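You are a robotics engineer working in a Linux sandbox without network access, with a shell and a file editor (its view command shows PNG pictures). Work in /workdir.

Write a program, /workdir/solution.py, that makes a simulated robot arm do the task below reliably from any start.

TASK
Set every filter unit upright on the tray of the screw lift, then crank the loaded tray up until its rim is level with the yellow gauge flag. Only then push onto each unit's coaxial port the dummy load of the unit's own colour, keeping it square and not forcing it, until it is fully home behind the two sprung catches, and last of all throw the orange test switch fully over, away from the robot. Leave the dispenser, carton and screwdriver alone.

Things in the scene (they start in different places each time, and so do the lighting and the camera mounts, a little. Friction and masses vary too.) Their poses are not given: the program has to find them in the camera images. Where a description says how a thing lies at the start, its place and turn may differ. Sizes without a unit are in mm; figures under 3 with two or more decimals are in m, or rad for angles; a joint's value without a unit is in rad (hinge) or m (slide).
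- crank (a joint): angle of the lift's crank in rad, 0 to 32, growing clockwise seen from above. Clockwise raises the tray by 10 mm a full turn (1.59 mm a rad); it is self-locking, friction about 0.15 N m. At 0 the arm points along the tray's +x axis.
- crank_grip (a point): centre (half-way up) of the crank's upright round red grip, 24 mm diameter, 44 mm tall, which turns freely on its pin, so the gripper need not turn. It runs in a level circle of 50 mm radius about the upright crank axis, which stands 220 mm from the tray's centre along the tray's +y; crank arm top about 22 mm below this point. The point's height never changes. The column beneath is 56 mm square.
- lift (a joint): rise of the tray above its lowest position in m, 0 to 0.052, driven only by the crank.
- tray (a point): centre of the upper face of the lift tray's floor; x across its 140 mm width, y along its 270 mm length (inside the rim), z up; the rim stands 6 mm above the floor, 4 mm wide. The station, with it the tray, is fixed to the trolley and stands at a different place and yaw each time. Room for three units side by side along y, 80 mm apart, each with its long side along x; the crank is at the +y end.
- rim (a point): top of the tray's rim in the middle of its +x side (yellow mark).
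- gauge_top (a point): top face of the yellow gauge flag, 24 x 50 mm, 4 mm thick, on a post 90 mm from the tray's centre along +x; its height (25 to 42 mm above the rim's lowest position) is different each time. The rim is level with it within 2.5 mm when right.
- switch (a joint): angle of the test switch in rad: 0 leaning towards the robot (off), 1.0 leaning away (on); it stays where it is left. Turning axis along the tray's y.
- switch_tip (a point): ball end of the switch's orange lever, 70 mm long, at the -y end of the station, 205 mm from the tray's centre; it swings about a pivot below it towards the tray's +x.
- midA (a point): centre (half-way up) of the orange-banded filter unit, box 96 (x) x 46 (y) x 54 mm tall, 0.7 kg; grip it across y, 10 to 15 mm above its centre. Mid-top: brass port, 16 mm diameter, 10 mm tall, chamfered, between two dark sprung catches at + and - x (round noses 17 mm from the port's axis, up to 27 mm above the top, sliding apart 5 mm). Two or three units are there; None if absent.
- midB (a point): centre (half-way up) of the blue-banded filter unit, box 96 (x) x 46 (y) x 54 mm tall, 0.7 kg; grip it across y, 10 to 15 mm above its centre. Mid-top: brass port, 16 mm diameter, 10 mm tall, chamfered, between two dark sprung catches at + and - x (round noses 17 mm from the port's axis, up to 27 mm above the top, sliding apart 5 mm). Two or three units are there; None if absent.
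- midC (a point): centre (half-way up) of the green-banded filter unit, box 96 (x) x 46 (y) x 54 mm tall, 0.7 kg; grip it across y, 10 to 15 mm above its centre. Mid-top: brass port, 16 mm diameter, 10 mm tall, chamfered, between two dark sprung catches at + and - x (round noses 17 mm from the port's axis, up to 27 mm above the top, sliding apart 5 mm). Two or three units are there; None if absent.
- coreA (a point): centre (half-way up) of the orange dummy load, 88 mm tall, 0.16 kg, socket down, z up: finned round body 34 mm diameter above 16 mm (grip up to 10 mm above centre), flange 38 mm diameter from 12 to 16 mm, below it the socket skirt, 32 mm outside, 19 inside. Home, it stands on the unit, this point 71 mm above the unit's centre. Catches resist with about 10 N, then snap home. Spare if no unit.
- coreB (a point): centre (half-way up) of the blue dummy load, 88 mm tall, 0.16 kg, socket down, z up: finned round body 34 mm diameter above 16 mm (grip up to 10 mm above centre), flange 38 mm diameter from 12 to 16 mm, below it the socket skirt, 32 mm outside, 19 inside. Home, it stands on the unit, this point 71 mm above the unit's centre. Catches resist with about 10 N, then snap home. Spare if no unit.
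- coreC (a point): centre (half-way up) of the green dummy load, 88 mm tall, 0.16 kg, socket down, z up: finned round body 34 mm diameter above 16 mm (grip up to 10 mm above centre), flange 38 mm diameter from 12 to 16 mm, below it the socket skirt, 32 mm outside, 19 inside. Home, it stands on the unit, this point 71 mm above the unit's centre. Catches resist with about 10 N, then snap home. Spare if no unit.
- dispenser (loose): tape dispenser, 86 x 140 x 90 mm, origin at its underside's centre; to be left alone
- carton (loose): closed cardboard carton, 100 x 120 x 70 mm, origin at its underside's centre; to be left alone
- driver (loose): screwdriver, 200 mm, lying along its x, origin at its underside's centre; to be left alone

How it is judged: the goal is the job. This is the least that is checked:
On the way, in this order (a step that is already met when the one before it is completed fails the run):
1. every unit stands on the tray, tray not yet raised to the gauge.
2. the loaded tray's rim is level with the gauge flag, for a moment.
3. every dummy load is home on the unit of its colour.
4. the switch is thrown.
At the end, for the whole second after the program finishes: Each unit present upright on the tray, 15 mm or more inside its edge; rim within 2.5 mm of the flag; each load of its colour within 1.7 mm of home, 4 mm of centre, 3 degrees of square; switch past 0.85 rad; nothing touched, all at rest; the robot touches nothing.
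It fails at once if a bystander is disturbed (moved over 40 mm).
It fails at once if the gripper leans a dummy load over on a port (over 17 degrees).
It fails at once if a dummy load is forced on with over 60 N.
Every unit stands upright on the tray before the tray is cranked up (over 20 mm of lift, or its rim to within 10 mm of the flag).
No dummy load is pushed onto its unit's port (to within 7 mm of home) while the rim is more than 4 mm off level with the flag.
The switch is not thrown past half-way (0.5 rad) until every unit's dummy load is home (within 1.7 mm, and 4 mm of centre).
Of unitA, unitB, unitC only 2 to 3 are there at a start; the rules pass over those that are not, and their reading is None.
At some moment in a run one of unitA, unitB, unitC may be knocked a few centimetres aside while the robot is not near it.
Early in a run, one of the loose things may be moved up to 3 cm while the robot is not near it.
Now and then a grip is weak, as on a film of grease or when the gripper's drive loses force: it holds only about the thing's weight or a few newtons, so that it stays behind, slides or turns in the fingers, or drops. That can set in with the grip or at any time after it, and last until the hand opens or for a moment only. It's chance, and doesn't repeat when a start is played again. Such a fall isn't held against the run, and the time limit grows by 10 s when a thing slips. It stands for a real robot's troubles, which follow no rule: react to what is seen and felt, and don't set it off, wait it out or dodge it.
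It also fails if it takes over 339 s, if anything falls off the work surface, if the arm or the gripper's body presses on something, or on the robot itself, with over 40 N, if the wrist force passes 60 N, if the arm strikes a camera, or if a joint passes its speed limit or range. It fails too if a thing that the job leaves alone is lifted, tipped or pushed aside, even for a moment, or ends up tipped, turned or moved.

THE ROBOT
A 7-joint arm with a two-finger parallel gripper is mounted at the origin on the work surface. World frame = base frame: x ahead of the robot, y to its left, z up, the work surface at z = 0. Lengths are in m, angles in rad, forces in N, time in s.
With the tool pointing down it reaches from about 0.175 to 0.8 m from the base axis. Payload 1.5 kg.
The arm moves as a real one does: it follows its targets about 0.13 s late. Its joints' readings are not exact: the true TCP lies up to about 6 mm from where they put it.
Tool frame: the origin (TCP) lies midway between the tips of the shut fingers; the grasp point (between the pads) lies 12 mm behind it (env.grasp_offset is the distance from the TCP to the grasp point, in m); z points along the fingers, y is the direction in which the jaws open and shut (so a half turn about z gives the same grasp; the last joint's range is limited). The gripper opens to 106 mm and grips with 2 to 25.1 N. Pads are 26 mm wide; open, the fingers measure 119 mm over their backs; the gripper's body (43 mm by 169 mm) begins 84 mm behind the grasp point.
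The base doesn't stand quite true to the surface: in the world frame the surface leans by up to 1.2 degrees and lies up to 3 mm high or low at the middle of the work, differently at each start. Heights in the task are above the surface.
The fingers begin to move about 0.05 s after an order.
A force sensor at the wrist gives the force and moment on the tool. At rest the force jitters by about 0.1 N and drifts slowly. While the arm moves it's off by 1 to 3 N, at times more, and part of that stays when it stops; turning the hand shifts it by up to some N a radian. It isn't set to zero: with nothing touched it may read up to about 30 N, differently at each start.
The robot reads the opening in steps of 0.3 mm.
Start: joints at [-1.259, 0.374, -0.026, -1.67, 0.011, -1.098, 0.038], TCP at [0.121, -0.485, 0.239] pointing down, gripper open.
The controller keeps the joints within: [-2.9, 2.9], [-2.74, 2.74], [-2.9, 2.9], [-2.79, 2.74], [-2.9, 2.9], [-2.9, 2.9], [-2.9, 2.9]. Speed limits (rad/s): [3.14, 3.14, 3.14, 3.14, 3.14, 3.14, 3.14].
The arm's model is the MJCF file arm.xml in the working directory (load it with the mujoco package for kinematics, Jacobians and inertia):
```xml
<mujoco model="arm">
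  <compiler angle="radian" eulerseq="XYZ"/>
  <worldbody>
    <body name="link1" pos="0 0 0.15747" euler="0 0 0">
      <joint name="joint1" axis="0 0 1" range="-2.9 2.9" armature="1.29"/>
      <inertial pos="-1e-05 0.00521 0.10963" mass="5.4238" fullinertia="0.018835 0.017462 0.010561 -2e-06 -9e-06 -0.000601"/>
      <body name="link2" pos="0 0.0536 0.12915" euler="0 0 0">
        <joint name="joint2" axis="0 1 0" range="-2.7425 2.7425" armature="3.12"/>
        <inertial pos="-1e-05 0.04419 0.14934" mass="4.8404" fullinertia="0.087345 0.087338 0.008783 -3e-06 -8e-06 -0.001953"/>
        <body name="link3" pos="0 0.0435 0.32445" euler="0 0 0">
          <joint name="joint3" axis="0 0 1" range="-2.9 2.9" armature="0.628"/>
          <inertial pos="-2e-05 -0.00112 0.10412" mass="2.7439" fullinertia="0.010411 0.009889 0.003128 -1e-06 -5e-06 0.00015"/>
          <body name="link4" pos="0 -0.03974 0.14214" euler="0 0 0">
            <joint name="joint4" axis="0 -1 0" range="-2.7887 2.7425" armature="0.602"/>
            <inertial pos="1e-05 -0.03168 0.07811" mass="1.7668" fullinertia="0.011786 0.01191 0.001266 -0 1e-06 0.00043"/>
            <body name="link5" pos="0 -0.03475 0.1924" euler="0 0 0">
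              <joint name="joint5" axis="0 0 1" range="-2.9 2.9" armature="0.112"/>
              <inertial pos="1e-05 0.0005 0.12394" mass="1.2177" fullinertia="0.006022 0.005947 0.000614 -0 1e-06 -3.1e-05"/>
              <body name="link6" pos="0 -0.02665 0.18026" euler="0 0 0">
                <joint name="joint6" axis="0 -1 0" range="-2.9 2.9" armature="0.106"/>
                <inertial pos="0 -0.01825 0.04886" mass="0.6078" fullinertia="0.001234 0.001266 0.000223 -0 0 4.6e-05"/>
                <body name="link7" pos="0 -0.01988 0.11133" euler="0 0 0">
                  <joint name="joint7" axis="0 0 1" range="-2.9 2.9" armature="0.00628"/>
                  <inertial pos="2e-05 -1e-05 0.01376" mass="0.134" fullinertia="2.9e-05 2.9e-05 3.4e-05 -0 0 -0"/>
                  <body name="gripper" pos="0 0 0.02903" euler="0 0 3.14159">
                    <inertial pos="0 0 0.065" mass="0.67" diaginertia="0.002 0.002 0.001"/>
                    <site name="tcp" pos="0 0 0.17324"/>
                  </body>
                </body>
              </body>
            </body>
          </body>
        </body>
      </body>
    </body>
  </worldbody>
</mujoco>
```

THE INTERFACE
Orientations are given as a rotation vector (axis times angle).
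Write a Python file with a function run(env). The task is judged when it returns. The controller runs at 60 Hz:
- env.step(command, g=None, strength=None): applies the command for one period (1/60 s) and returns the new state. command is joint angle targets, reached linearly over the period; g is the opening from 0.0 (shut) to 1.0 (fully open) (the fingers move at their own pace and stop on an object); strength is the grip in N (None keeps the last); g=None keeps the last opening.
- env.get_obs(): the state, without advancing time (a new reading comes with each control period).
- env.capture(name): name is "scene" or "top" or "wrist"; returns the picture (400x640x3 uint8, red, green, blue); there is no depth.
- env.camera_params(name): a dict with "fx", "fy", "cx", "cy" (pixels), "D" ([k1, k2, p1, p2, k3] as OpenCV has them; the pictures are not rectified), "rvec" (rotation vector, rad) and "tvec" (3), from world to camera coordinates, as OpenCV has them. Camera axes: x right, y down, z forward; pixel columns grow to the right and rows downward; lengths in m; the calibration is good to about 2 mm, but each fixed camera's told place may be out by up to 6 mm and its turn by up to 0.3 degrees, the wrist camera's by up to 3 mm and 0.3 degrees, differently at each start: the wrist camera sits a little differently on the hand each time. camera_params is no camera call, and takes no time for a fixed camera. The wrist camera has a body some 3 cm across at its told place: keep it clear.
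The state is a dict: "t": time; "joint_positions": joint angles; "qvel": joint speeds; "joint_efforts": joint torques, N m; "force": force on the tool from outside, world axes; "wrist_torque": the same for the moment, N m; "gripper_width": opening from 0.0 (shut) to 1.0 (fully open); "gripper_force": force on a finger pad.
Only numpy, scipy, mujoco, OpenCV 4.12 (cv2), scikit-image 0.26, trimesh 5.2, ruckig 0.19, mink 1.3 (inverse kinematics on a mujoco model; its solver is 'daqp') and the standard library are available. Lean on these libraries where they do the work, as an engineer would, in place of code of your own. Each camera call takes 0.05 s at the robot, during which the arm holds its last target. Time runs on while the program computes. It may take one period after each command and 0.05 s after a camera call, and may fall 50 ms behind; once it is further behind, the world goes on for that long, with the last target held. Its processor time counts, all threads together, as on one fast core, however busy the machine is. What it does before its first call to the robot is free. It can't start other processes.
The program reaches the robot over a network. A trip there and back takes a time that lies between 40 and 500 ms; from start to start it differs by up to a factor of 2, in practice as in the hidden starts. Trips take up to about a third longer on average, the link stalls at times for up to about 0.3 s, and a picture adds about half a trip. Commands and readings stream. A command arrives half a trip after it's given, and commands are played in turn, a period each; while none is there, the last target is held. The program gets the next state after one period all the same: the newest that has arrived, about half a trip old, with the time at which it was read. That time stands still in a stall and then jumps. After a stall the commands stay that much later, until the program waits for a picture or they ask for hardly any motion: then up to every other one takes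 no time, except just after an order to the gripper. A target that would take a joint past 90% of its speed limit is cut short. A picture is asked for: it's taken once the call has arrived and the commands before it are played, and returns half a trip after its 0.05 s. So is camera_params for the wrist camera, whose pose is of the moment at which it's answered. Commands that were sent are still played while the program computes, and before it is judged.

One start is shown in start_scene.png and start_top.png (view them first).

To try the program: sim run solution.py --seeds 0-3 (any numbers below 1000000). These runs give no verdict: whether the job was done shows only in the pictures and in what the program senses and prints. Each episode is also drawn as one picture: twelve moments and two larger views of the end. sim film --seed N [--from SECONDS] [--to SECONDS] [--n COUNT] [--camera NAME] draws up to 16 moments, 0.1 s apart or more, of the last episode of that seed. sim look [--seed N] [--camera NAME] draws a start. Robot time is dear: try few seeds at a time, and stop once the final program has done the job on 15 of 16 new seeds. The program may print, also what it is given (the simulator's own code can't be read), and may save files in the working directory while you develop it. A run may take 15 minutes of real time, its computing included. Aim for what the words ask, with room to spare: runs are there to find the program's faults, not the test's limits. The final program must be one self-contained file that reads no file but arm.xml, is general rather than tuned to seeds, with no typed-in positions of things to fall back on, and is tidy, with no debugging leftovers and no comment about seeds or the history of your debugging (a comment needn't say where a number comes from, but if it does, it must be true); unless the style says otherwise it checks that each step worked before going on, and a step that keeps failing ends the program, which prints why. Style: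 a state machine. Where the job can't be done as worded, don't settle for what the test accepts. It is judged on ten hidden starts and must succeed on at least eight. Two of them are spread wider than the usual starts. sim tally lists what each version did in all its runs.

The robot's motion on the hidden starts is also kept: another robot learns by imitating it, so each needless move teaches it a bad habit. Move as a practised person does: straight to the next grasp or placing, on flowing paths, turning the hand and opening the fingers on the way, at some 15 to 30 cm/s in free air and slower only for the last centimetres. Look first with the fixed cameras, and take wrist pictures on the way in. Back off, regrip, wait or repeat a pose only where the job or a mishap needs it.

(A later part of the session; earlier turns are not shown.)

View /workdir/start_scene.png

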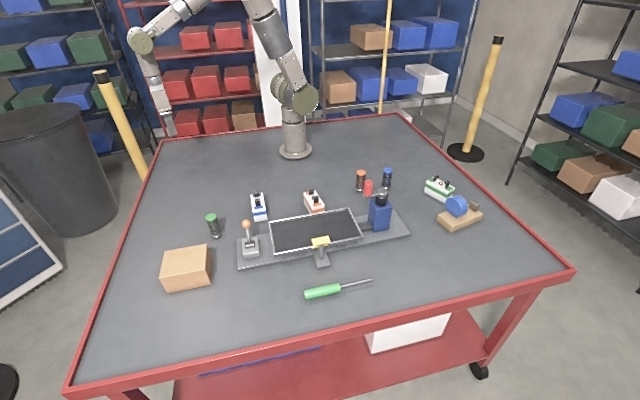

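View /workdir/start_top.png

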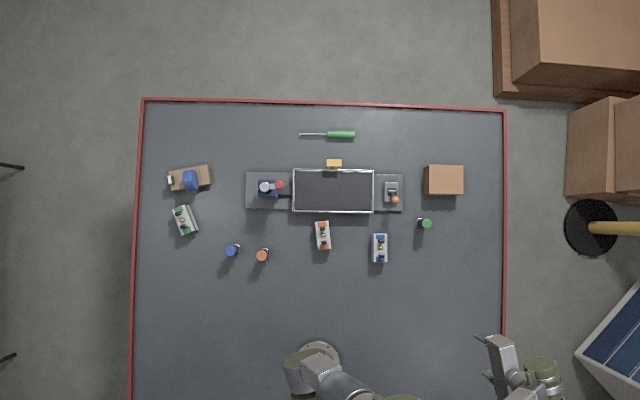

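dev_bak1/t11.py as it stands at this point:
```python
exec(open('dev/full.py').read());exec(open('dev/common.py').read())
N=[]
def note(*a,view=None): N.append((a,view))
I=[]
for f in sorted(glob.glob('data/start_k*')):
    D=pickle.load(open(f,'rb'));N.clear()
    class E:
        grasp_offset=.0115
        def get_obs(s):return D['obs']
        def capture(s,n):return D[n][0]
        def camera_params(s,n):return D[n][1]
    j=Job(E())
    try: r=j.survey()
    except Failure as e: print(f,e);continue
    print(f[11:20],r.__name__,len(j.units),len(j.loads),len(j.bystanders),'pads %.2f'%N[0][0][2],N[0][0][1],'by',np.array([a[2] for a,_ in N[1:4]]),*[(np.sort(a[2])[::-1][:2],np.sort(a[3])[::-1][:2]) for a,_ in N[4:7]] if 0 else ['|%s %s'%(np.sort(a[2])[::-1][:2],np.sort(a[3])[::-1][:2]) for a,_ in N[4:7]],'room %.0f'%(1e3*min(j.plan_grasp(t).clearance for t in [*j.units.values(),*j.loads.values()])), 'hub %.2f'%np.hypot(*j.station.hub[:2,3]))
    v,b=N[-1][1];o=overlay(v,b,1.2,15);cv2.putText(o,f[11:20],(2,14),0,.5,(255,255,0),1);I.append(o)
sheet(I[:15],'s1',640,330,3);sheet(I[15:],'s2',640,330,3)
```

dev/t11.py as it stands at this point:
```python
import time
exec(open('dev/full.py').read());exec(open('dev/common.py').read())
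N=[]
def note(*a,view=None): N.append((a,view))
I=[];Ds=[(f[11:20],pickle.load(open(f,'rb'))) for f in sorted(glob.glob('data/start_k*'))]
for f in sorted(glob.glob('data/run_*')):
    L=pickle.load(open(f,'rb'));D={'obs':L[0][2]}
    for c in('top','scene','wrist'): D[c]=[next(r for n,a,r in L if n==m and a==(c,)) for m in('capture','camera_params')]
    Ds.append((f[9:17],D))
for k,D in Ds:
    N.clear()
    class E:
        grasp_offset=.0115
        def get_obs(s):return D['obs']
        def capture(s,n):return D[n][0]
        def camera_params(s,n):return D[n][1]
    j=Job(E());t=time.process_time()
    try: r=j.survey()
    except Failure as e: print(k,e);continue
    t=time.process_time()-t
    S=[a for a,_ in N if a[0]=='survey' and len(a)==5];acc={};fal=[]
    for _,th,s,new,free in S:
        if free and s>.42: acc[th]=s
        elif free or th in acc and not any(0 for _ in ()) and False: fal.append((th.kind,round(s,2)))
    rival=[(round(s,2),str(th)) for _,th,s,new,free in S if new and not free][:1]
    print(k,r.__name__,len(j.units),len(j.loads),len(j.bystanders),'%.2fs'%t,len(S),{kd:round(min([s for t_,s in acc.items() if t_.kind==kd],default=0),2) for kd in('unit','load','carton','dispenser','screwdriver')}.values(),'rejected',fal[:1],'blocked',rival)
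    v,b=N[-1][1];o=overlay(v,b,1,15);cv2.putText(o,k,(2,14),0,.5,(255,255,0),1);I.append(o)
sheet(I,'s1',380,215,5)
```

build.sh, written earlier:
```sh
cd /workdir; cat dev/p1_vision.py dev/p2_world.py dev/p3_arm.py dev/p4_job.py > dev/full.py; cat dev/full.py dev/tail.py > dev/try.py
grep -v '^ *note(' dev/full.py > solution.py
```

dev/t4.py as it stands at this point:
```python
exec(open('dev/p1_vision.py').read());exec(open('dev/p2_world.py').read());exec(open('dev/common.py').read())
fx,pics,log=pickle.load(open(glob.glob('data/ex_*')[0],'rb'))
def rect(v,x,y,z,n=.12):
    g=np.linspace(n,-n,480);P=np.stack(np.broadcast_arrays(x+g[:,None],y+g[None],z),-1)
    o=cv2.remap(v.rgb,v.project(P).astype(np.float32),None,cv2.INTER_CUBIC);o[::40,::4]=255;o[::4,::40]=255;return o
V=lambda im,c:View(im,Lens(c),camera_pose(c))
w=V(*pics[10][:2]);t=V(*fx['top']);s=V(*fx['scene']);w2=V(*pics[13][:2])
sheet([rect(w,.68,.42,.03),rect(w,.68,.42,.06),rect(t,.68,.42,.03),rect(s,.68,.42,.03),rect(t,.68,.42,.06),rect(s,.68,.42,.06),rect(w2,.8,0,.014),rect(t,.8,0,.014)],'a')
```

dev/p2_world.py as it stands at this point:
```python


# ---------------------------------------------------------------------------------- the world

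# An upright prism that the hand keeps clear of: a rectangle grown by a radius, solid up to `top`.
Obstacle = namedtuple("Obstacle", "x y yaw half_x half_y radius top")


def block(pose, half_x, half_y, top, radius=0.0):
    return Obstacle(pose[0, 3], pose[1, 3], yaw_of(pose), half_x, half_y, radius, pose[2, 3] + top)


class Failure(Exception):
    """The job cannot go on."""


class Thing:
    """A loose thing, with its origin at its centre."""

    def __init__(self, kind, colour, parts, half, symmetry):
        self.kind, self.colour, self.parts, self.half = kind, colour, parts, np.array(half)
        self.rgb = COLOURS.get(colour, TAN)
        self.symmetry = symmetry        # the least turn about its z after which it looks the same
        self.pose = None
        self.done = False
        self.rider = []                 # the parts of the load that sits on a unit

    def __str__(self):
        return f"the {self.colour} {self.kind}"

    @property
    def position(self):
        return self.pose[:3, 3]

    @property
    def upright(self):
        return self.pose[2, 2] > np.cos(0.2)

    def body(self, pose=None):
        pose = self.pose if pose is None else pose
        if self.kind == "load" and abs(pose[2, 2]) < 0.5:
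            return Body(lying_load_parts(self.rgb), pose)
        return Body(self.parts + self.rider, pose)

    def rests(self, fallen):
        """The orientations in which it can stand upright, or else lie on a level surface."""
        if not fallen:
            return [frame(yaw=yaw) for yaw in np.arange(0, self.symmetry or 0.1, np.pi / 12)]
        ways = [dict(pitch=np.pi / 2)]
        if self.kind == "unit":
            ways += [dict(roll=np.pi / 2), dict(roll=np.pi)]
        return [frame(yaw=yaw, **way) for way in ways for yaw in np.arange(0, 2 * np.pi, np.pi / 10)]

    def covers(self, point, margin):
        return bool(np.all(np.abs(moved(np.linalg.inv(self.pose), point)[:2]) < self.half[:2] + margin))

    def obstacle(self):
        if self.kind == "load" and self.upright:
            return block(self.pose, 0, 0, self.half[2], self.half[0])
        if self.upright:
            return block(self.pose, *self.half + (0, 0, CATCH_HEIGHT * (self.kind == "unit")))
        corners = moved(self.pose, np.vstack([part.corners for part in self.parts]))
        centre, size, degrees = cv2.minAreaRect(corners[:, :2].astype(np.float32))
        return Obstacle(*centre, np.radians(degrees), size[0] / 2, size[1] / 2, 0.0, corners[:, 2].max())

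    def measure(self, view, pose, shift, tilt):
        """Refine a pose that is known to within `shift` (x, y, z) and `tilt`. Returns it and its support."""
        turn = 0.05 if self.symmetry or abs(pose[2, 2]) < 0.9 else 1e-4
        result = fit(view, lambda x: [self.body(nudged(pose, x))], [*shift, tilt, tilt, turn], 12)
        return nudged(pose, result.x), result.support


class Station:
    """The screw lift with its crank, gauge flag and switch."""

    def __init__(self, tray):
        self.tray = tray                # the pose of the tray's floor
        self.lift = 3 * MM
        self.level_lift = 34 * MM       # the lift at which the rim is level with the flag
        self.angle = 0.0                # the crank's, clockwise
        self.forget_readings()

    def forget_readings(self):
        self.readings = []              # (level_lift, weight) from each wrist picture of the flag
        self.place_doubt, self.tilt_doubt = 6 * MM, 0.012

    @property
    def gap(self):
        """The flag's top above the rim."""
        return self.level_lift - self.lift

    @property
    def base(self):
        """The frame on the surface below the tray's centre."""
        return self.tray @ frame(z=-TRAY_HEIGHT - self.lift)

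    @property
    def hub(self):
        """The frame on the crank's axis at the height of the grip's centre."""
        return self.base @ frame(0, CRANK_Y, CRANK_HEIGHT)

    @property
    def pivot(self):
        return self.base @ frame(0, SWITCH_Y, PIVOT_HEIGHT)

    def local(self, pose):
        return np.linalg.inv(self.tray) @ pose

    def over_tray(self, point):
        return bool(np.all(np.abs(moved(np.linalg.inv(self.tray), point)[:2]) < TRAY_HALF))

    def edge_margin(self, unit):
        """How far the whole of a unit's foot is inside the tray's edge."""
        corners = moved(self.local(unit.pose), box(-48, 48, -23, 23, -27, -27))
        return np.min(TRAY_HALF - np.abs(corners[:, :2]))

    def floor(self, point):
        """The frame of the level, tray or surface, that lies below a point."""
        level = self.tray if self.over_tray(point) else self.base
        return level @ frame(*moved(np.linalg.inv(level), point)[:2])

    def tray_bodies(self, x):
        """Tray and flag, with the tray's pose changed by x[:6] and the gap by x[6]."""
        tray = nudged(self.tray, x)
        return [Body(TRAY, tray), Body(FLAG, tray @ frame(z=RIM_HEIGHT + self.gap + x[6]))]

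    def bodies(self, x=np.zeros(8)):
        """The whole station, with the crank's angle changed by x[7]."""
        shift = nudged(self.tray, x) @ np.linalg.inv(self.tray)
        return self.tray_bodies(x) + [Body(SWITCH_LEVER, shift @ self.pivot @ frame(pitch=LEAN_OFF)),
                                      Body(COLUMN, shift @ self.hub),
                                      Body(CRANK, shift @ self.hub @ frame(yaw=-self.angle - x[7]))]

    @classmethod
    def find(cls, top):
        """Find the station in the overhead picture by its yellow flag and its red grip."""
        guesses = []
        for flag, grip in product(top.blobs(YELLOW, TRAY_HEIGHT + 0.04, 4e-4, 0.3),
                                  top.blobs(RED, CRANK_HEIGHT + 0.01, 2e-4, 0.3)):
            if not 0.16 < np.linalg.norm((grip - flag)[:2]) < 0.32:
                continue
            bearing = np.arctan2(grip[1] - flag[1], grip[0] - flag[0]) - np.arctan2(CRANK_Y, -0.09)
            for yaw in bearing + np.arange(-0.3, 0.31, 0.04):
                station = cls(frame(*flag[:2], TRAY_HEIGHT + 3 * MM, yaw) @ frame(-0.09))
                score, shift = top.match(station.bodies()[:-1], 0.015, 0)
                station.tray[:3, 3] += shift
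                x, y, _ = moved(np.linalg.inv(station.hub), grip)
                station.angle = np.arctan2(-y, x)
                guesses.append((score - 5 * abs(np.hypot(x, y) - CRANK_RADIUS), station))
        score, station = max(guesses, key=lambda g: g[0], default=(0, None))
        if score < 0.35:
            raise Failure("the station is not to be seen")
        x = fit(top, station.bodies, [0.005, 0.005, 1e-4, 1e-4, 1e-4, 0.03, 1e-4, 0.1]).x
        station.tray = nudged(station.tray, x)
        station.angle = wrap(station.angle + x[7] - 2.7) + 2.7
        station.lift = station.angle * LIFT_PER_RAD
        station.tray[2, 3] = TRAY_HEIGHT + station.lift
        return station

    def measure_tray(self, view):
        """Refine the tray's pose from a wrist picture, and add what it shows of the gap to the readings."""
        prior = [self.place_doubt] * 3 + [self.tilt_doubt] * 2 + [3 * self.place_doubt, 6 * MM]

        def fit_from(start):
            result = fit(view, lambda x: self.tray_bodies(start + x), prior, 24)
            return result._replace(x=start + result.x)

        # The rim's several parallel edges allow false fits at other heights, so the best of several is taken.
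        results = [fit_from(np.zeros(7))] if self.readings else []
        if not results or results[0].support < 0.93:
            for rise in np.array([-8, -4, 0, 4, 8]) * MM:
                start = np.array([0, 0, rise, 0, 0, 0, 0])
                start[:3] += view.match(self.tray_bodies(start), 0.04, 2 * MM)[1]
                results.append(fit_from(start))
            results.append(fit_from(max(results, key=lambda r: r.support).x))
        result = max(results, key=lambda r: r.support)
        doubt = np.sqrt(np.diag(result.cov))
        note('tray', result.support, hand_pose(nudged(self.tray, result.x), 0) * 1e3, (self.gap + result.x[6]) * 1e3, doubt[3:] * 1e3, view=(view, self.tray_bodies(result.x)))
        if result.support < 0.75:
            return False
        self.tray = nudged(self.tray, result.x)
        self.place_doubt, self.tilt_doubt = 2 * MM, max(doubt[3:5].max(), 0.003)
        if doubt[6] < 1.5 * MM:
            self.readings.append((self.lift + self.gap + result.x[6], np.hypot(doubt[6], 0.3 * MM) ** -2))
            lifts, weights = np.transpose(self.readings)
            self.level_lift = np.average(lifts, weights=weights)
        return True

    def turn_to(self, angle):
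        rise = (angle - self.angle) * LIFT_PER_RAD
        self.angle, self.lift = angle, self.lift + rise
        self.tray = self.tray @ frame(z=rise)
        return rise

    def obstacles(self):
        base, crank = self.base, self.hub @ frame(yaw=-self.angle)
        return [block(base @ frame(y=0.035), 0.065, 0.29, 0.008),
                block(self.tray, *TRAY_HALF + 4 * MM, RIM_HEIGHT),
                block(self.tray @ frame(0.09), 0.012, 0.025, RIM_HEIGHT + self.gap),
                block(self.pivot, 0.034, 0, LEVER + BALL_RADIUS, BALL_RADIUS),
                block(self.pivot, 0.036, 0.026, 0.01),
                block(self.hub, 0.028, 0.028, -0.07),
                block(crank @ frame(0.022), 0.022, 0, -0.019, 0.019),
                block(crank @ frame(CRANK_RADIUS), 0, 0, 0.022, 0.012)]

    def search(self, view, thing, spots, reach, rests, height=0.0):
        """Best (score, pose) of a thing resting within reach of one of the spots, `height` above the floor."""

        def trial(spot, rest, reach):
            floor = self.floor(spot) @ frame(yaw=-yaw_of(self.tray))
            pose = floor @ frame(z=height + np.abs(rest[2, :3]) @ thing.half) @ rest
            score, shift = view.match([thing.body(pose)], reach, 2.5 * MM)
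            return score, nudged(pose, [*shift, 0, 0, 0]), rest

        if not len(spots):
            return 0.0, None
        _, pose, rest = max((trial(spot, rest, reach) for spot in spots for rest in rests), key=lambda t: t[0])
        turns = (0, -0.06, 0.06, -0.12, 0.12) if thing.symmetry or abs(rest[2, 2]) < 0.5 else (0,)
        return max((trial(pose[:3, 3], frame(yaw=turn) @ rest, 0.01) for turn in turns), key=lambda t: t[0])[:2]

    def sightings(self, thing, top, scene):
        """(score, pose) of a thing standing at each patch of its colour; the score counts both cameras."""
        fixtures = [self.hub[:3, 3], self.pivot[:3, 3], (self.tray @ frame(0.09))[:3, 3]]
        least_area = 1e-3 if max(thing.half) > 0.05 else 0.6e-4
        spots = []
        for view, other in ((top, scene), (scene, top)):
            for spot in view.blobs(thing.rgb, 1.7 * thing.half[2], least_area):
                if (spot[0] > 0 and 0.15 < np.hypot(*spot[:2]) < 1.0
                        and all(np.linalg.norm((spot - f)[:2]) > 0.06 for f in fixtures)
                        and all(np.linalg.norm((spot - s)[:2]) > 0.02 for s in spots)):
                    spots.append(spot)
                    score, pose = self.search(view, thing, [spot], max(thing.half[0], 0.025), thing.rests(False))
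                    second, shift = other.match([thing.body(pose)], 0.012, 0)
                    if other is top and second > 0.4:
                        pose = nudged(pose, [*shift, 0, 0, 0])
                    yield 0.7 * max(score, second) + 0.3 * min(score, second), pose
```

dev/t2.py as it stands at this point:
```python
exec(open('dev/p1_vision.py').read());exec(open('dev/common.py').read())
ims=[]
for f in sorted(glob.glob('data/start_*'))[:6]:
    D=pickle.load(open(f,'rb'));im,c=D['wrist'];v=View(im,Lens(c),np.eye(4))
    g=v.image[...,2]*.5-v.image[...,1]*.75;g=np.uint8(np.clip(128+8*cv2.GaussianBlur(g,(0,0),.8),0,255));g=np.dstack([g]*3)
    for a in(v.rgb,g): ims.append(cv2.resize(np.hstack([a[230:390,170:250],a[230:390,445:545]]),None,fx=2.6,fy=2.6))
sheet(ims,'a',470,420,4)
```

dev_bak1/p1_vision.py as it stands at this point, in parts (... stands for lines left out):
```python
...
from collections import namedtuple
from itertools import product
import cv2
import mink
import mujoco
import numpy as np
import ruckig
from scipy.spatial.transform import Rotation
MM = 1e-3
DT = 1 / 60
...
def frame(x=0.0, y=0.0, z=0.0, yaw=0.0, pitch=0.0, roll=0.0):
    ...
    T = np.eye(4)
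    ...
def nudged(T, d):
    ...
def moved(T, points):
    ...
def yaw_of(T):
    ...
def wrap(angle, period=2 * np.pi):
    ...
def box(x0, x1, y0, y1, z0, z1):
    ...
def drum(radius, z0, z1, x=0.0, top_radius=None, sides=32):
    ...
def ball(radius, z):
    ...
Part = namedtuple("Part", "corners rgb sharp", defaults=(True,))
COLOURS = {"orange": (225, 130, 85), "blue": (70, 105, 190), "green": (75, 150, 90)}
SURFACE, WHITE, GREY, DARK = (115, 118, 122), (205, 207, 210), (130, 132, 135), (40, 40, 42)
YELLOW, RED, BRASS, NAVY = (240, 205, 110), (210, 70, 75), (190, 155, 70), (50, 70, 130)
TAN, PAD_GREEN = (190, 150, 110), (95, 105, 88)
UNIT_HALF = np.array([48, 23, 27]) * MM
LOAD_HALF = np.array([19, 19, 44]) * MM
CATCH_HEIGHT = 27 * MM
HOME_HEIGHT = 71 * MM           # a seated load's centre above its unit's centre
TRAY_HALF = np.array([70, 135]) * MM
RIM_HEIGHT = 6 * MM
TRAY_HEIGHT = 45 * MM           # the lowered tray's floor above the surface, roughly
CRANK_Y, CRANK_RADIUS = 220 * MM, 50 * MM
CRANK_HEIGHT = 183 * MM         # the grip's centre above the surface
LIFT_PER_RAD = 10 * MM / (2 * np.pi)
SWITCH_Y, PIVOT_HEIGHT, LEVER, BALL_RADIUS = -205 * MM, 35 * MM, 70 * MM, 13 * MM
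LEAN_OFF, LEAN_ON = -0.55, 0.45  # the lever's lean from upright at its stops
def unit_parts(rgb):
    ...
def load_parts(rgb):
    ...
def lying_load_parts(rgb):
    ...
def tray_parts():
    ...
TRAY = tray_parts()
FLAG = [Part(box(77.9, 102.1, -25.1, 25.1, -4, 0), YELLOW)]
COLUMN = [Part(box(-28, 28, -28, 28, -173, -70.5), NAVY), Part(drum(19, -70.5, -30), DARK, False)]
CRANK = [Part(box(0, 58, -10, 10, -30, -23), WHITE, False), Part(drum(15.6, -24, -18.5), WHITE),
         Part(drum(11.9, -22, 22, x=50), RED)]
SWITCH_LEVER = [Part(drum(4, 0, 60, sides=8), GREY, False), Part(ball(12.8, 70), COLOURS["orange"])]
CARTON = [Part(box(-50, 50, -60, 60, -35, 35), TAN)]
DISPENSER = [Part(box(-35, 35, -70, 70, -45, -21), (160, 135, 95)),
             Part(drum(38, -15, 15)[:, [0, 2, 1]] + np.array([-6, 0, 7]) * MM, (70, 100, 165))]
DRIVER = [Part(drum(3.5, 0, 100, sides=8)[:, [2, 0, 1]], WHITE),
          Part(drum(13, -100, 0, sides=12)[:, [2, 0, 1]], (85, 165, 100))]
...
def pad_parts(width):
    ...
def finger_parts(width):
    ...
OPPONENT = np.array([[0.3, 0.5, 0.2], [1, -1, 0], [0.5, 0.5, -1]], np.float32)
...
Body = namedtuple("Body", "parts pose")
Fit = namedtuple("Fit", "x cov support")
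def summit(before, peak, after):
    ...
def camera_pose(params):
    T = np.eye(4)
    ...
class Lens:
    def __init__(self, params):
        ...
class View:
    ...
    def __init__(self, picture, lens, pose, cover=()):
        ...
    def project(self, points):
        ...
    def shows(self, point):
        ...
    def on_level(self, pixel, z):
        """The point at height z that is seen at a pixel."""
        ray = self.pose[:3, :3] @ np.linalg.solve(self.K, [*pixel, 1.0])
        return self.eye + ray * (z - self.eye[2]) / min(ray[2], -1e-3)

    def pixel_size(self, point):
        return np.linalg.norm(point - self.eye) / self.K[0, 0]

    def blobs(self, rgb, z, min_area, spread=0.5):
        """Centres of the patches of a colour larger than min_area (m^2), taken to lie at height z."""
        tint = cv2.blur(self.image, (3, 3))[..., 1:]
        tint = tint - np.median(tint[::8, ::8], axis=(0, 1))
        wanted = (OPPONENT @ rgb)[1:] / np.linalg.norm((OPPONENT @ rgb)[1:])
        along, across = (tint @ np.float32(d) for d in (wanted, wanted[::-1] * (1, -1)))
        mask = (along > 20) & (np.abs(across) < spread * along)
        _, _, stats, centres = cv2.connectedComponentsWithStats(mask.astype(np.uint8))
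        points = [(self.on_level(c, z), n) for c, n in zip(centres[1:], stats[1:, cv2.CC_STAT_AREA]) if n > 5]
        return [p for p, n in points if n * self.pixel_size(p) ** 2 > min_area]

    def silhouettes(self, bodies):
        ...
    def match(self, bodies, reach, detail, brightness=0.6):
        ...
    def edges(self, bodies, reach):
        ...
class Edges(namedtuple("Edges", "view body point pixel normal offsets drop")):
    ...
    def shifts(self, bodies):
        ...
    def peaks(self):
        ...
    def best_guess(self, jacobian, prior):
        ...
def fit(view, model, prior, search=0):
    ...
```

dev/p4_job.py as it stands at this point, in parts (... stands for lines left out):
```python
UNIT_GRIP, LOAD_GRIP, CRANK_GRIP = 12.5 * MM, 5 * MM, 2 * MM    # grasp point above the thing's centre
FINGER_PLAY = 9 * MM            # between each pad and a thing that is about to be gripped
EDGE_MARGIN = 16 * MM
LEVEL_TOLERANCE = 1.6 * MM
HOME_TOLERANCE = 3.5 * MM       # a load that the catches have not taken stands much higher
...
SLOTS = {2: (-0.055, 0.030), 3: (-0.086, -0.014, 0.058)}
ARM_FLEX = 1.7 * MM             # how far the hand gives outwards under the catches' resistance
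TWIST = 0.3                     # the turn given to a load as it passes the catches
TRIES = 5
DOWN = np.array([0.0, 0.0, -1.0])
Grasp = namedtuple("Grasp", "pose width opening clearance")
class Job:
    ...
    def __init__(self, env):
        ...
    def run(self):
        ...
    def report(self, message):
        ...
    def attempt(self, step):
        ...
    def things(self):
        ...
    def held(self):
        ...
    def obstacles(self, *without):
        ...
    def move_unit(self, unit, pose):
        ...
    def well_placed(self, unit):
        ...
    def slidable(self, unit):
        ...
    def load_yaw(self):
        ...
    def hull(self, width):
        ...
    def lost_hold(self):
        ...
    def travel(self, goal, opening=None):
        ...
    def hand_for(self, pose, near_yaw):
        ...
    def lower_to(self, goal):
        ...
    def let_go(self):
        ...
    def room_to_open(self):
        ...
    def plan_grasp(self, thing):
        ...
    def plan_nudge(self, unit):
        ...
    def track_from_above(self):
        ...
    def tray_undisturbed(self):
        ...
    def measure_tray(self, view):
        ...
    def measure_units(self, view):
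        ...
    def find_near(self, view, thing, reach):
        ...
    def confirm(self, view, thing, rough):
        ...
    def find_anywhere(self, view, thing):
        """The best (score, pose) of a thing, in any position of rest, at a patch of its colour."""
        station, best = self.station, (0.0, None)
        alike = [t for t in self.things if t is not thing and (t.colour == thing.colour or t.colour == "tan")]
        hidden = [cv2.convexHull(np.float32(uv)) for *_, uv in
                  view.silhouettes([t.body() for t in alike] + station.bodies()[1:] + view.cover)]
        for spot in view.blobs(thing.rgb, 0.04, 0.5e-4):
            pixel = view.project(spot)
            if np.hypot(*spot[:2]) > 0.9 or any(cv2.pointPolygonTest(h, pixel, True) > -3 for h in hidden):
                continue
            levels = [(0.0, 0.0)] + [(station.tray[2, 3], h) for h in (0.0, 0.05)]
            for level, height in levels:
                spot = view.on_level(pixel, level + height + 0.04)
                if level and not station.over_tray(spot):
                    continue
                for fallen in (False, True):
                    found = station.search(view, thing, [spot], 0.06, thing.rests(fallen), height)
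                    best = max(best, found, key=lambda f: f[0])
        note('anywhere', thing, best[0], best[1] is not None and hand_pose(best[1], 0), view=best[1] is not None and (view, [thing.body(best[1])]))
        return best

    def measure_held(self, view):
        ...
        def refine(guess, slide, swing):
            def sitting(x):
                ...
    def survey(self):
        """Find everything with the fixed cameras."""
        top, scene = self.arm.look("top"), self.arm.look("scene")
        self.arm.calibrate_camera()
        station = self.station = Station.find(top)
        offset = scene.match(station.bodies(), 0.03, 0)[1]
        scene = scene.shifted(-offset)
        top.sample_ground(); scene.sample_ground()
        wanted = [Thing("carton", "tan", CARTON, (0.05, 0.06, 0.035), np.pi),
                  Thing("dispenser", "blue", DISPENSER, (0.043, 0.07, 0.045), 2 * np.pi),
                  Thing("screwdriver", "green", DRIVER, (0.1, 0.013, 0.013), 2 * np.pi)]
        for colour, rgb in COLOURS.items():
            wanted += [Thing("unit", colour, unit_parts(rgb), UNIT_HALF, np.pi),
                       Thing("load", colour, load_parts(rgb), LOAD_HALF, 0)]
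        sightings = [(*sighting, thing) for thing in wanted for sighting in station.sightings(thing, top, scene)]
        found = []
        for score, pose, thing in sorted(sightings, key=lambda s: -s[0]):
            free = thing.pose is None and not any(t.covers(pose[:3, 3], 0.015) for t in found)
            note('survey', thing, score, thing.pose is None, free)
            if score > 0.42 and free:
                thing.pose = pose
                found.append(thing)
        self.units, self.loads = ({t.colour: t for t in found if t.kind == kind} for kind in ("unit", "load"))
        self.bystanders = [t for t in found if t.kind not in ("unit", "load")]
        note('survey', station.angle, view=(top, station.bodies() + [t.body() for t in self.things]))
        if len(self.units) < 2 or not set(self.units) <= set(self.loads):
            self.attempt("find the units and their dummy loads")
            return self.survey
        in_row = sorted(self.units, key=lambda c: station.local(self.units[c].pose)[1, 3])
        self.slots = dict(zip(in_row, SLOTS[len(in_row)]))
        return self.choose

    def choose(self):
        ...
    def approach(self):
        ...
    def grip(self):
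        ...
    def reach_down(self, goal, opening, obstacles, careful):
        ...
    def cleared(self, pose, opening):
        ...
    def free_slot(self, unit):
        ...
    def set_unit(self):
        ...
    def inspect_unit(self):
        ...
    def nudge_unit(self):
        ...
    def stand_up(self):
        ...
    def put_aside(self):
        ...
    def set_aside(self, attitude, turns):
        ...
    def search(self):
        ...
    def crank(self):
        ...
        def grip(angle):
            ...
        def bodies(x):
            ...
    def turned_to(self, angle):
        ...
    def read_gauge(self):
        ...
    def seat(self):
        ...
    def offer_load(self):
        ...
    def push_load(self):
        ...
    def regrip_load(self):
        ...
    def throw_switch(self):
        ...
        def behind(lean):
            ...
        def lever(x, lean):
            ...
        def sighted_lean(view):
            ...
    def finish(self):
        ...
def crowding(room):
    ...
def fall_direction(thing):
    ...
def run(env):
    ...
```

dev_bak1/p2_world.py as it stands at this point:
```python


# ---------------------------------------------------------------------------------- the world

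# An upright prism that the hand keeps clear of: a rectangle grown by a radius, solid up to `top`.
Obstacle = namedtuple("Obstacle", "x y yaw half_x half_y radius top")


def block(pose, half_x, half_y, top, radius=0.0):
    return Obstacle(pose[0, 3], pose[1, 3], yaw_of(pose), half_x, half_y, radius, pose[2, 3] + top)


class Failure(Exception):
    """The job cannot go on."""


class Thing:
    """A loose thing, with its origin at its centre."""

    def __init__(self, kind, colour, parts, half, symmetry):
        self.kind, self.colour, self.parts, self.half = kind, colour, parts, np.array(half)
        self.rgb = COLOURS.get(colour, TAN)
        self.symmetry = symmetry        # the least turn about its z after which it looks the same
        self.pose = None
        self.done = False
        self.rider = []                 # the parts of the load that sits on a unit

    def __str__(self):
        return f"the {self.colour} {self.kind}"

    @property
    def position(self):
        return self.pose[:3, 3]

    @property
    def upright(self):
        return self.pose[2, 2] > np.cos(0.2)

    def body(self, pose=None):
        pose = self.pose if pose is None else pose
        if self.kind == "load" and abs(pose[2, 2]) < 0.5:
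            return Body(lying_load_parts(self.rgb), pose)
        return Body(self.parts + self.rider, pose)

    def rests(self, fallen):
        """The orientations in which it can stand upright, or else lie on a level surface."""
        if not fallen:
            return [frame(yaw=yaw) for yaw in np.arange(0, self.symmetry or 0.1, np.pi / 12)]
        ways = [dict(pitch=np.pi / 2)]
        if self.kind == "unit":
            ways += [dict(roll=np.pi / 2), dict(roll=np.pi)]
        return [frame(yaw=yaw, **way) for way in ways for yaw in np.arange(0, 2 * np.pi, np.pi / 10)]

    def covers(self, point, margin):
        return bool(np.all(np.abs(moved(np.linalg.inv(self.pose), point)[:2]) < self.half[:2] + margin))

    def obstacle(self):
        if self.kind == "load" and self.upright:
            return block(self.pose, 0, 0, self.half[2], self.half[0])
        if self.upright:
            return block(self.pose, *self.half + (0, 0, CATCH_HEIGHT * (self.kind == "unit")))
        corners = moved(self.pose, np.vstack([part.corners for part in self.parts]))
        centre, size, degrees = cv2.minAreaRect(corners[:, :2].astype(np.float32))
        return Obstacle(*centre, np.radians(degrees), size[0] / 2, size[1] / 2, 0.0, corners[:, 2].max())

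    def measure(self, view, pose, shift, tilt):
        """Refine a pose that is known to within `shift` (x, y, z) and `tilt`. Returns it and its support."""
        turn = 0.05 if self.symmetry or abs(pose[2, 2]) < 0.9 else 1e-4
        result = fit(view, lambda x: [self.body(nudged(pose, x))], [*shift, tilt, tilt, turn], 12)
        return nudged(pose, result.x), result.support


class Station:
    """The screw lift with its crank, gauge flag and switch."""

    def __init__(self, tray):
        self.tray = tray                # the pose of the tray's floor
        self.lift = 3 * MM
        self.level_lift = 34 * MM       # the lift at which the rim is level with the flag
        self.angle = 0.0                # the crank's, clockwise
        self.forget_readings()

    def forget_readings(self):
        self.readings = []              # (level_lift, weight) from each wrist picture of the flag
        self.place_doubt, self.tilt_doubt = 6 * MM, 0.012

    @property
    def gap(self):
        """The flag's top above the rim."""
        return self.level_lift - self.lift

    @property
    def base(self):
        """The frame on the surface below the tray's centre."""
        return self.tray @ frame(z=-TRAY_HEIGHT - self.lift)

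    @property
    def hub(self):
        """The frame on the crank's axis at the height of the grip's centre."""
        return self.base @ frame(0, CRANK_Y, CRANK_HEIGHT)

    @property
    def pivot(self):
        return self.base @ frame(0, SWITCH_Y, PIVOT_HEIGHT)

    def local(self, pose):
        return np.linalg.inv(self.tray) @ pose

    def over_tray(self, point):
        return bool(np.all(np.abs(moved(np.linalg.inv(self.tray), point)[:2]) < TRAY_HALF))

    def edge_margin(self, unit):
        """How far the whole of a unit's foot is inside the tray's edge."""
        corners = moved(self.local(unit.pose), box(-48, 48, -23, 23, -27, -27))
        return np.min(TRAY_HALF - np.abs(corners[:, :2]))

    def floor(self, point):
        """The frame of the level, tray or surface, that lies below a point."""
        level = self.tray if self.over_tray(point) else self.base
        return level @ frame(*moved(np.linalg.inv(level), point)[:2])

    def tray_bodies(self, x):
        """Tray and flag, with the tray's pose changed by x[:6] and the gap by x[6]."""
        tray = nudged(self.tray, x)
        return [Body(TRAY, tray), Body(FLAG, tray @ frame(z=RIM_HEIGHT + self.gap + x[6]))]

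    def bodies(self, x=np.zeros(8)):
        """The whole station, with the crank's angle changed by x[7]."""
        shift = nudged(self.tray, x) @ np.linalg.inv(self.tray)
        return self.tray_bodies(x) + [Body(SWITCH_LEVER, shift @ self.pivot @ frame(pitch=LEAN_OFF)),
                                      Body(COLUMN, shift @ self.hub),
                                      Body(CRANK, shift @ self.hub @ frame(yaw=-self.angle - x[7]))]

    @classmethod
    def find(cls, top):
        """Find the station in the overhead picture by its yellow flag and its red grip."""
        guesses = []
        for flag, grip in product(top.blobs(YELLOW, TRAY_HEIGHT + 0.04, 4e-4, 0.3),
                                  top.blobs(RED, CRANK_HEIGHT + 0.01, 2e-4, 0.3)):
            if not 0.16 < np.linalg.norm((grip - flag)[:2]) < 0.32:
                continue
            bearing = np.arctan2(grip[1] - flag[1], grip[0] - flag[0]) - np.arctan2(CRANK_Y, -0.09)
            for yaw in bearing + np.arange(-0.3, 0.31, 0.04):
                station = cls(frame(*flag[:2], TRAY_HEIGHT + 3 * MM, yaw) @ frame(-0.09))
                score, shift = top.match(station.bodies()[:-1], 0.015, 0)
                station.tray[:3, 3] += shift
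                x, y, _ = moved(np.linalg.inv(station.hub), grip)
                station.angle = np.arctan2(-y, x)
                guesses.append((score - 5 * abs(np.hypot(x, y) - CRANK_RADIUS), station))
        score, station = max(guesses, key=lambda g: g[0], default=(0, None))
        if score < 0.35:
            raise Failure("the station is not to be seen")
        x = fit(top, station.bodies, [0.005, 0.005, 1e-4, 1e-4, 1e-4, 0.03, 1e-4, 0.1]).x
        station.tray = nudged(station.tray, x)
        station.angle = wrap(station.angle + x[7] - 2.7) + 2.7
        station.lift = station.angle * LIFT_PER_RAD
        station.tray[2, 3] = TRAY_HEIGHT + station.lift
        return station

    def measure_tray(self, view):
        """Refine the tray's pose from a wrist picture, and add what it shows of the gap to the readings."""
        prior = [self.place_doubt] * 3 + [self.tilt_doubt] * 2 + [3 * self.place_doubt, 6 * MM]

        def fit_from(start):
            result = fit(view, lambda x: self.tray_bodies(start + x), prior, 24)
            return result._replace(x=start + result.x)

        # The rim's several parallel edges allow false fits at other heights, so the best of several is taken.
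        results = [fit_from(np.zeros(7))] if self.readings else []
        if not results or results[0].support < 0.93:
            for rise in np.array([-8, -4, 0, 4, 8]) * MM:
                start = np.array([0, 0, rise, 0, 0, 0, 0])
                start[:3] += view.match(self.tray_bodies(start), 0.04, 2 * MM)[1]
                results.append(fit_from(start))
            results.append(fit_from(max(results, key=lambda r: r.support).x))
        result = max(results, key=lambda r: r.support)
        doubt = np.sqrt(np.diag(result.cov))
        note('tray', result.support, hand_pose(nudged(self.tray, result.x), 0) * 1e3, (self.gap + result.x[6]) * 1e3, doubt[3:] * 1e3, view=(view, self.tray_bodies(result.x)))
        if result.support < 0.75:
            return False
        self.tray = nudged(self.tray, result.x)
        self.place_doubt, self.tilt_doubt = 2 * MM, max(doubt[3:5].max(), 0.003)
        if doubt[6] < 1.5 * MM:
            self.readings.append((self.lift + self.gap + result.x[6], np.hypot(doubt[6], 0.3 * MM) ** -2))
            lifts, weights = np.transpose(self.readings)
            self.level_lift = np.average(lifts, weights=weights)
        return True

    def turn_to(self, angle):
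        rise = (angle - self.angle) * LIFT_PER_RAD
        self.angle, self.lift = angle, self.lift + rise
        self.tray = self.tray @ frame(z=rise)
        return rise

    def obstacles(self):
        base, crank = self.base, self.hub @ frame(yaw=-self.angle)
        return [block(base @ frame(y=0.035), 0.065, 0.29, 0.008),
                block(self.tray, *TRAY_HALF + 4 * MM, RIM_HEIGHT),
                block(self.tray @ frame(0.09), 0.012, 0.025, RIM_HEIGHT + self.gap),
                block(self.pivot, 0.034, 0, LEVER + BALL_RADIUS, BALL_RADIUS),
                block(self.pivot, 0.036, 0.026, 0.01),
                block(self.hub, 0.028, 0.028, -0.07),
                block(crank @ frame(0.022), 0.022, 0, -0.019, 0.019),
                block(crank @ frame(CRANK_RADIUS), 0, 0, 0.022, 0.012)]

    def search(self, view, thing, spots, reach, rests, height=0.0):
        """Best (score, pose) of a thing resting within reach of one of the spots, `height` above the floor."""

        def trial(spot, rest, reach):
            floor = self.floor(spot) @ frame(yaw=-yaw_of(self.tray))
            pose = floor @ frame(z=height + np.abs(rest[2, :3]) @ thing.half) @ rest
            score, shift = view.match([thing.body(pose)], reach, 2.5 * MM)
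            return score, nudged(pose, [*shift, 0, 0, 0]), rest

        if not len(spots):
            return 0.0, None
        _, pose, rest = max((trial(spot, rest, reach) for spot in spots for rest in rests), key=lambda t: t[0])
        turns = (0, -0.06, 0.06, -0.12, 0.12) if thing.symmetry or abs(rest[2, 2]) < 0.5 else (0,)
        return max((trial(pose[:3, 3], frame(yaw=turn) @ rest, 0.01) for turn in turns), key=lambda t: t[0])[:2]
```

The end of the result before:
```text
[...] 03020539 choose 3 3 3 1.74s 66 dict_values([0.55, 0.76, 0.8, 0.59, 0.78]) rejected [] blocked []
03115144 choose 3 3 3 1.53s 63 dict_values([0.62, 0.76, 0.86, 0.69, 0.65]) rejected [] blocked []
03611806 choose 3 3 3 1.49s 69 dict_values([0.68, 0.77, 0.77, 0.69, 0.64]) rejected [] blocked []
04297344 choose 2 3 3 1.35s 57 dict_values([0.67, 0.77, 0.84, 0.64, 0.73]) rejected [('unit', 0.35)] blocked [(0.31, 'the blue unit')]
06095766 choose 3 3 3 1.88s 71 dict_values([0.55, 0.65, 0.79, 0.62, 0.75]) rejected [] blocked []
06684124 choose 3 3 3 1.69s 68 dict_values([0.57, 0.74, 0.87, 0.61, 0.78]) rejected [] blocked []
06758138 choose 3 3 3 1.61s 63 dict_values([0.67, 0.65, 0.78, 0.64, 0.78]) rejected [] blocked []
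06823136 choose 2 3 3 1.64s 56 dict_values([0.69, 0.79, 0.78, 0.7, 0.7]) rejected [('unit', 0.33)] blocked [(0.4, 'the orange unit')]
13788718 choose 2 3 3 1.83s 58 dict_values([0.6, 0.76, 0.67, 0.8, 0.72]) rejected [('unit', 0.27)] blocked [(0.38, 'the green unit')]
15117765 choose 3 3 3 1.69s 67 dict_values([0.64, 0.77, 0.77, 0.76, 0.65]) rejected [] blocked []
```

```bash
cd /workdir && cat > dev/e15.py <<'EOF'
exec(open('dev/ed.py').read())
s=open('dev/p2_world.py').read();s=s[:s.index("\n    def sightings(")]
s+='''
    def locate(self, thing, top, scene, known):
        """Best (score, pose) of a standing thing at the patches of its colour that the `known` things leave
        unexplained. The score counts both fixed cameras, as glare or another thing may spoil one's view."""
        least_area = 1.2e-3 if max(thing.half) > 0.05 else 0.6e-4
        spots, found = [], [(0.0, None)]
        for view, other in ((top, scene), (scene, top)):
            view.cover = self.bodies()[1:] + [t.body() for t in known]
            for spot in view.blobs(thing.rgb, 1.7 * thing.half[2], least_area):
                if (spot[0] > 0 and 0.15 < np.hypot(*spot[:2]) < 1.0
                        and all(np.linalg.norm(spot - s) > 0.025 for s in spots)):
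                    spots.append(spot)
                    score, pose = self.search(view, thing, [spot], max(thing.half[0], 0.025), thing.rests(False))
                    second, shift = other.match([thing.body(pose)], 0.012, 0)
                    if other is top and second > 0.4:
                        pose = nudged(pose, [*shift, 0, 0, 0])
                    found.append((0.6 * max(score, second) + 0.4 * min(score, second), pose))
        note('survey', thing, sorted(found, key=lambda f: -f[0]))
        return max(found, key=lambda f: f[0])
'''
open('dev/p2_world.py','w').write(s)
sub('p1_vision.py',
('''        """Centres of the patches of a colour larger than min_area (m^2), taken to lie at height z."""''',
 '''        """Centres of the uncovered patches of a colour larger than min_area (m^2), taken to lie at height z."""'''),
("""        points = [(self.on_level(c, z), n) for c, n in zip(centres[1:], stats[1:, cv2.CC_STAT_AREA]) if n > 5]
""","""        covered = np.zeros((400, 640), np.uint8)
        for *_, uv in self.silhouettes(self.cover):
            cv2.fillConvexPoly(covered, np.int32(16 * uv), 1, cv2.LINE_8, 4)
        covered = cv2.dilate(covered, np.ones((7, 7)))
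        points = [(self.on_level((u, v), z), n) for (u, v), n in zip(centres[1:], stats[1:, cv2.CC_STAT_AREA])
                  if n > 5 and not covered[round(v), round(u)]]
"""))
rep('p4_job.py','''        wanted = [Thing("carton"''','''        self.units, self.loads = ({''','''        wanted = [Thing("carton", "tan", CARTON, (0.05, 0.06, 0.035), np.pi),
                  Thing("dispenser", "blue", DISPENSER, (0.043, 0.07, 0.045), 2 * np.pi),
                  Thing("screwdriver", "green", DRIVER, (0.1, 0.013, 0.013), 2 * np.pi),
                  *(Thing("load", colour, load_parts(rgb), LOAD_HALF, 0) for colour, rgb in COLOURS.items()),
                  *(Thing("unit", colour, unit_parts(rgb), UNIT_HALF, np.pi) for colour, rgb in COLOURS.items())]
        found = []
        for thing in wanted:
            score, thing.pose = station.locate(thing, top, scene, found)
            if score > 0.35:
                found.append(thing)
''')
sub('p4_job.py',
("""        hidden = [cv2.convexHull(np.float32(uv)) for *_, uv in
                  view.silhouettes([t.body() for t in alike] + station.bodies()[1:] + view.cover)]
        for spot in view.blobs(thing.rgb, 0.04, 0.5e-4):
            pixel = view.project(spot)
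            if np.hypot(*spot[:2]) > 0.9 or any(cv2.pointPolygonTest(h, pixel, True) > -3 for h in hidden):
                continue
""","""        for spot in view.blobs(thing.rgb, 0.04, 0.5e-4, [t.body() for t in alike] + station.bodies()[1:]):
            if np.hypot(*spot[:2]) > 0.9:
                continue
            pixel = view.project(spot)
"""))
sub('p1_vision.py',("def blobs(self, rgb, z, min_area, spread=0.5):","def blobs(self, rgb, z, min_area, known=(), spread=0.5):"),
 ('''"""Centres of the uncovered patches of a colour larger than min_area (m^2), taken to lie at height z."""''','''"""Centres of a colour's patches above min_area (m^2) that are no part of a known body, put at height z."""'''),
 ("self.silhouettes(self.cover)","self.silhouettes([*known, *self.cover])"))
sub('p2_world.py',("4e-4, 0.3)","4e-4, spread=0.3)"),("2e-4, 0.3)","2e-4, spread=0.3)"),
 ("            view.cover = self.bodies()[1:] + [t.body() for t in known]\n",""),
 ("        spots, found = [], [(0.0, None)]\n","        bodies = self.bodies()[1:] + [t.body() for t in known]\n        spots, found = [], [(0.0, None)]\n"),
 ("least_area):","least_area, bodies):"))
s=open('dev/t11.py').read()
a=s.index("    S=[a for");b=s.index("    v,b=N[-1]")
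s=s[:a]+'''    S=[a for a,_ in N if a[0]=='survey' and len(a)==3]
    row=''
    for _,th,F in S:
        riv=next((s for s,p in F[1:] if p is not None and np.linalg.norm((p-F[0][1])[:2,3])>.03),0)
        row+=' %s %02d/%02d'%(th.kind[0],F[0][0]*100,riv*100)
    print(k,r.__name__,len(j.units),len(j.loads),len(j.bystanders),'%.2fs'%t,row)
'''+s[b:]
open('dev/t11.py','w').write(s)
EOF
python dev/e15.py; sh dev/build.sh; python dev/t11.py
```

```text
k00196854 choose 3 3 3 0.97s  c 75/22 d 57/42 s 74/25 l 79/41 l 81/29 l 56/30 u 65/21 u 57/00 u 64/00
k00648028 choose 3 3 3 1.38s  c 56/35 d 81/44 s 75/26 l 84/47 l 78/33 l 79/18 u 56/18 u 72/17 u 63/00
k00844146 choose 2 3 3 1.03s  c 85/27 d 60/36 s 77/24 l 88/45 l 79/31 l 81/00 u 68/23 u 40/24 u 00/00
k00893188 choose 3 3 3 1.34s  c 46/33 d 77/39 s 74/29 l 77/46 l 79/31 l 76/25 u 68/26 u 61/00 u 56/00
k01058301 choose 2 3 3 1.46s  c 65/38 d 80/43 s 66/29 l 86/32 l 83/25 l 77/00 u 66/35 u 70/00 u 00/00
k01356795 choose 3 3 3 1.39s  c 56/39 d 79/36 s 80/28 l 87/38 l 86/31 l 67/22 u 72/17 u 71/00 u 50/00
k01716909 choose 3 3 3 1.49s  c 83/29 d 74/43 s 69/26 l 87/43 l 89/27 l 75/24 u 63/23 u 72/00 u 50/00
k01840796 choose 2 3 3 1.02s  c 61/36 d 75/30 s 73/31 l 89/42 l 85/16 l 77/28 u 58/08 u 11/00 u 63/00
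k02762406 choose 2 3 3 1.15s  c 63/33 d 75/43 s 68/30 l 83/08 l 85/30 l 77/15 u 22/00 u 63/00 u 63/00
k03121793 choose 2 3 3 1.39s  c 76/25 d 63/38 s 62/29 l 84/41 l 78/00 l 62/24 u 63/22 u 00/00 u 55/00
k03219401 choose 3 3 3 1.05s  c 83/29 d 55/40 s 75/15 l 70/39 l 84/33 l 81/22 u 52/17 u 59/09 u 67/00
k03738279 choose 2 3 3 1.30s  c 78/34 d 66/46 s 67/17 l 78/26 l 81/27 l 62/18 u 20/17 u 65/00 u 66/00
k04059830 choose 2 3 3 1.38s  c 56/38 d 80/39 s 67/28 l 86/46 l 86/00 l 80/24 u 62/27 u 00/00 u 66/00
k04618026 choose 2 3 3 0.93s  c 71/24 d 58/23 s 75/00 l 88/37 l 76/13 l 72/20 u 63/20 u 00/00 u 61/00
k05918071 choose 3 3 3 1.16s  c 75/37 d 74/39 s 69/00 l 87/45 l 85/36 l 74/35 u 68/14 u 66/00 u 62/00
k06194321 choose 2 3 3 1.18s  c 63/34 d 69/40 s 66/29 l 85/43 l 84/00 l 82/22 u 72/26 u 00/00 u 60/00
k07256187 choose 2 3 3 1.39s  c 61/35 d 81/36 s 74/36 l 83/39 l 81/24 l 79/00 u 52/24 u 65/00 u 00/00
k07406182 choose 2 3 3 1.23s  c 63/32 d 76/35 s 58/33 l 86/37 l 82/10 l 79/20 u 67/12 u 00/00 u 66/00
k07509902 choose 3 3 3 1.22s  c 76/37 d 79/44 s 68/21 l 87/38 l 87/30 l 76/28 u 69/25 u 54/00 u 65/00
k07718581 choose 2 3 3 1.20s  c 49/35 d 79/45 s 67/29 l 86/37 l 87/15 l 77/19 u 74/24 u 00/00 u 53/15
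k08253543 choose 2 3 3 1.22s  c 74/37 d 73/38 s 78/35 l 83/35 l 82/33 l 78/00 u 68/22 u 66/00 u 00/00
k08719899 choose 3 3 3 1.20s  c 71/24 d 57/40 s 71/00 l 89/55 l 86/38 l 77/28 u 57/27 u 53/00 u 52/00
k08807670 choose 2 3 3 1.23s  c 72/32 d 71/33 s 76/29 l 82/40 l 77/38 l 78/00 u 66/22 u 68/00 u 00/00
k09328490 choose 2 3 3 1.06s  c 55/34 d 78/39 s 67/28 l 81/49 l 85/23 l 82/17 u 15/00 u 62/18 u 67/00
k10838709 choose 3 3 3 1.31s  c 63/37 d 80/38 s 71/34 l 82/39 l 86/44 l 82/22 u 58/18 u 67/00 u 56/00
k12030244 choose 3 3 3 1.12s  c 78/27 d 55/44 s 77/00 l 77/42 l 87/27 l 55/23 u 60/18 u 70/00 u 67/00
k13517165 choose 3 3 3 1.12s  c 66/34 d 74/41 s 75/00 l 81/44 l 84/35 l 68/29 u 59/21 u 70/00 u 46/00
k14415131 choose 2 3 3 1.50s  c 59/39 d 79/41 s 76/35 l 81/36 l 84/35 l 78/00 u 66/18 u 50/00 u 00/00
k15433843 choose 2 3 3 1.19s  c 78/21 d 62/42 s 69/31 l 81/41 l 86/41 l 75/00 u 69/22 u 47/13 u 00/00
k17078535 choose 3 3 3 1.39s  c 69/35 d 72/35 s 66/27 l 83/34 l 81/32 l 81/33 u 61/25 u 69/00 u 67/00
00237089 choose 3 3 3 1.20s  c 62/25 d 78/36 s 74/00 l 88/39 l 78/35 l 69/34 u 75/26 u 75/26 u 64/00
00498635 choose 3 3 3 1.03s  c 85/28 d 59/46 s 77/28 l 84/30 l 86/25 l 75/31 u 74/25 u 71/00 u 37/00
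01966361 choose 2 3 3 1.30s  c 78/29 d 64/36 s 67/00 l 83/45 l 85/41 l 80/00 u 65/18 u 69/00 u 00/00
03020539 choose 3 3 3 1.35s  c 77/26 d 59/26 s 76/30 l 87/44 l 75/25 l 81/29 u 52/26 u 67/00 u 65/00
03115144 choose 3 3 3 1.19s  c 83/23 d 67/36 s 61/27 l 86/38 l 79/33 l 76/33 u 70/25 u 66/00 u 60/00
03611806 choose 3 3 3 1.10s  c 73/34 d 68/45 s 63/27 l 86/29 l 86/23 l 76/15 u 71/18 u 66/08 u 64/00
04297344 choose 2 3 3 0.92s  c 81/25 d 62/43 s 70/00 l 80/38 l 84/00 l 75/41 u 75/21 u 00/00 u 66/00
06095766 choose 3 3 3 1.45s  c 76/26 d 60/43 s 73/31 l 85/41 l 82/31 l 64/13 u 57/24 u 49/16 u 65/00
06684124 choose 3 3 3 1.06s  c 84/18 d 59/30 s 75/29 l 87/49 l 81/38 l 70/36 u 62/25 u 55/00 u 65/00
06758138 choose 3 3 3 1.15s  c 73/29 d 63/23 s 75/35 l 82/46 l 60/34 l 67/31 u 70/20 u 64/00 u 66/00
06823136 choose 2 3 3 1.13s  c 75/33 d 69/39 s 67/35 l 84/47 l 85/36 l 78/38 u 24/12 u 67/00 u 69/00
13788718 choose 2 3 3 1.16s  c 63/38 d 79/40 s 70/00 l 86/46 l 84/32 l 74/00 u 58/19 u 59/00 u 00/00
15117765 choose 3 3 3 1.08s  c 73/37 d 74/32 s 62/32 l 78/43 l 81/27 l 75/51 u 60/19 u 59/00 u 67/00
```

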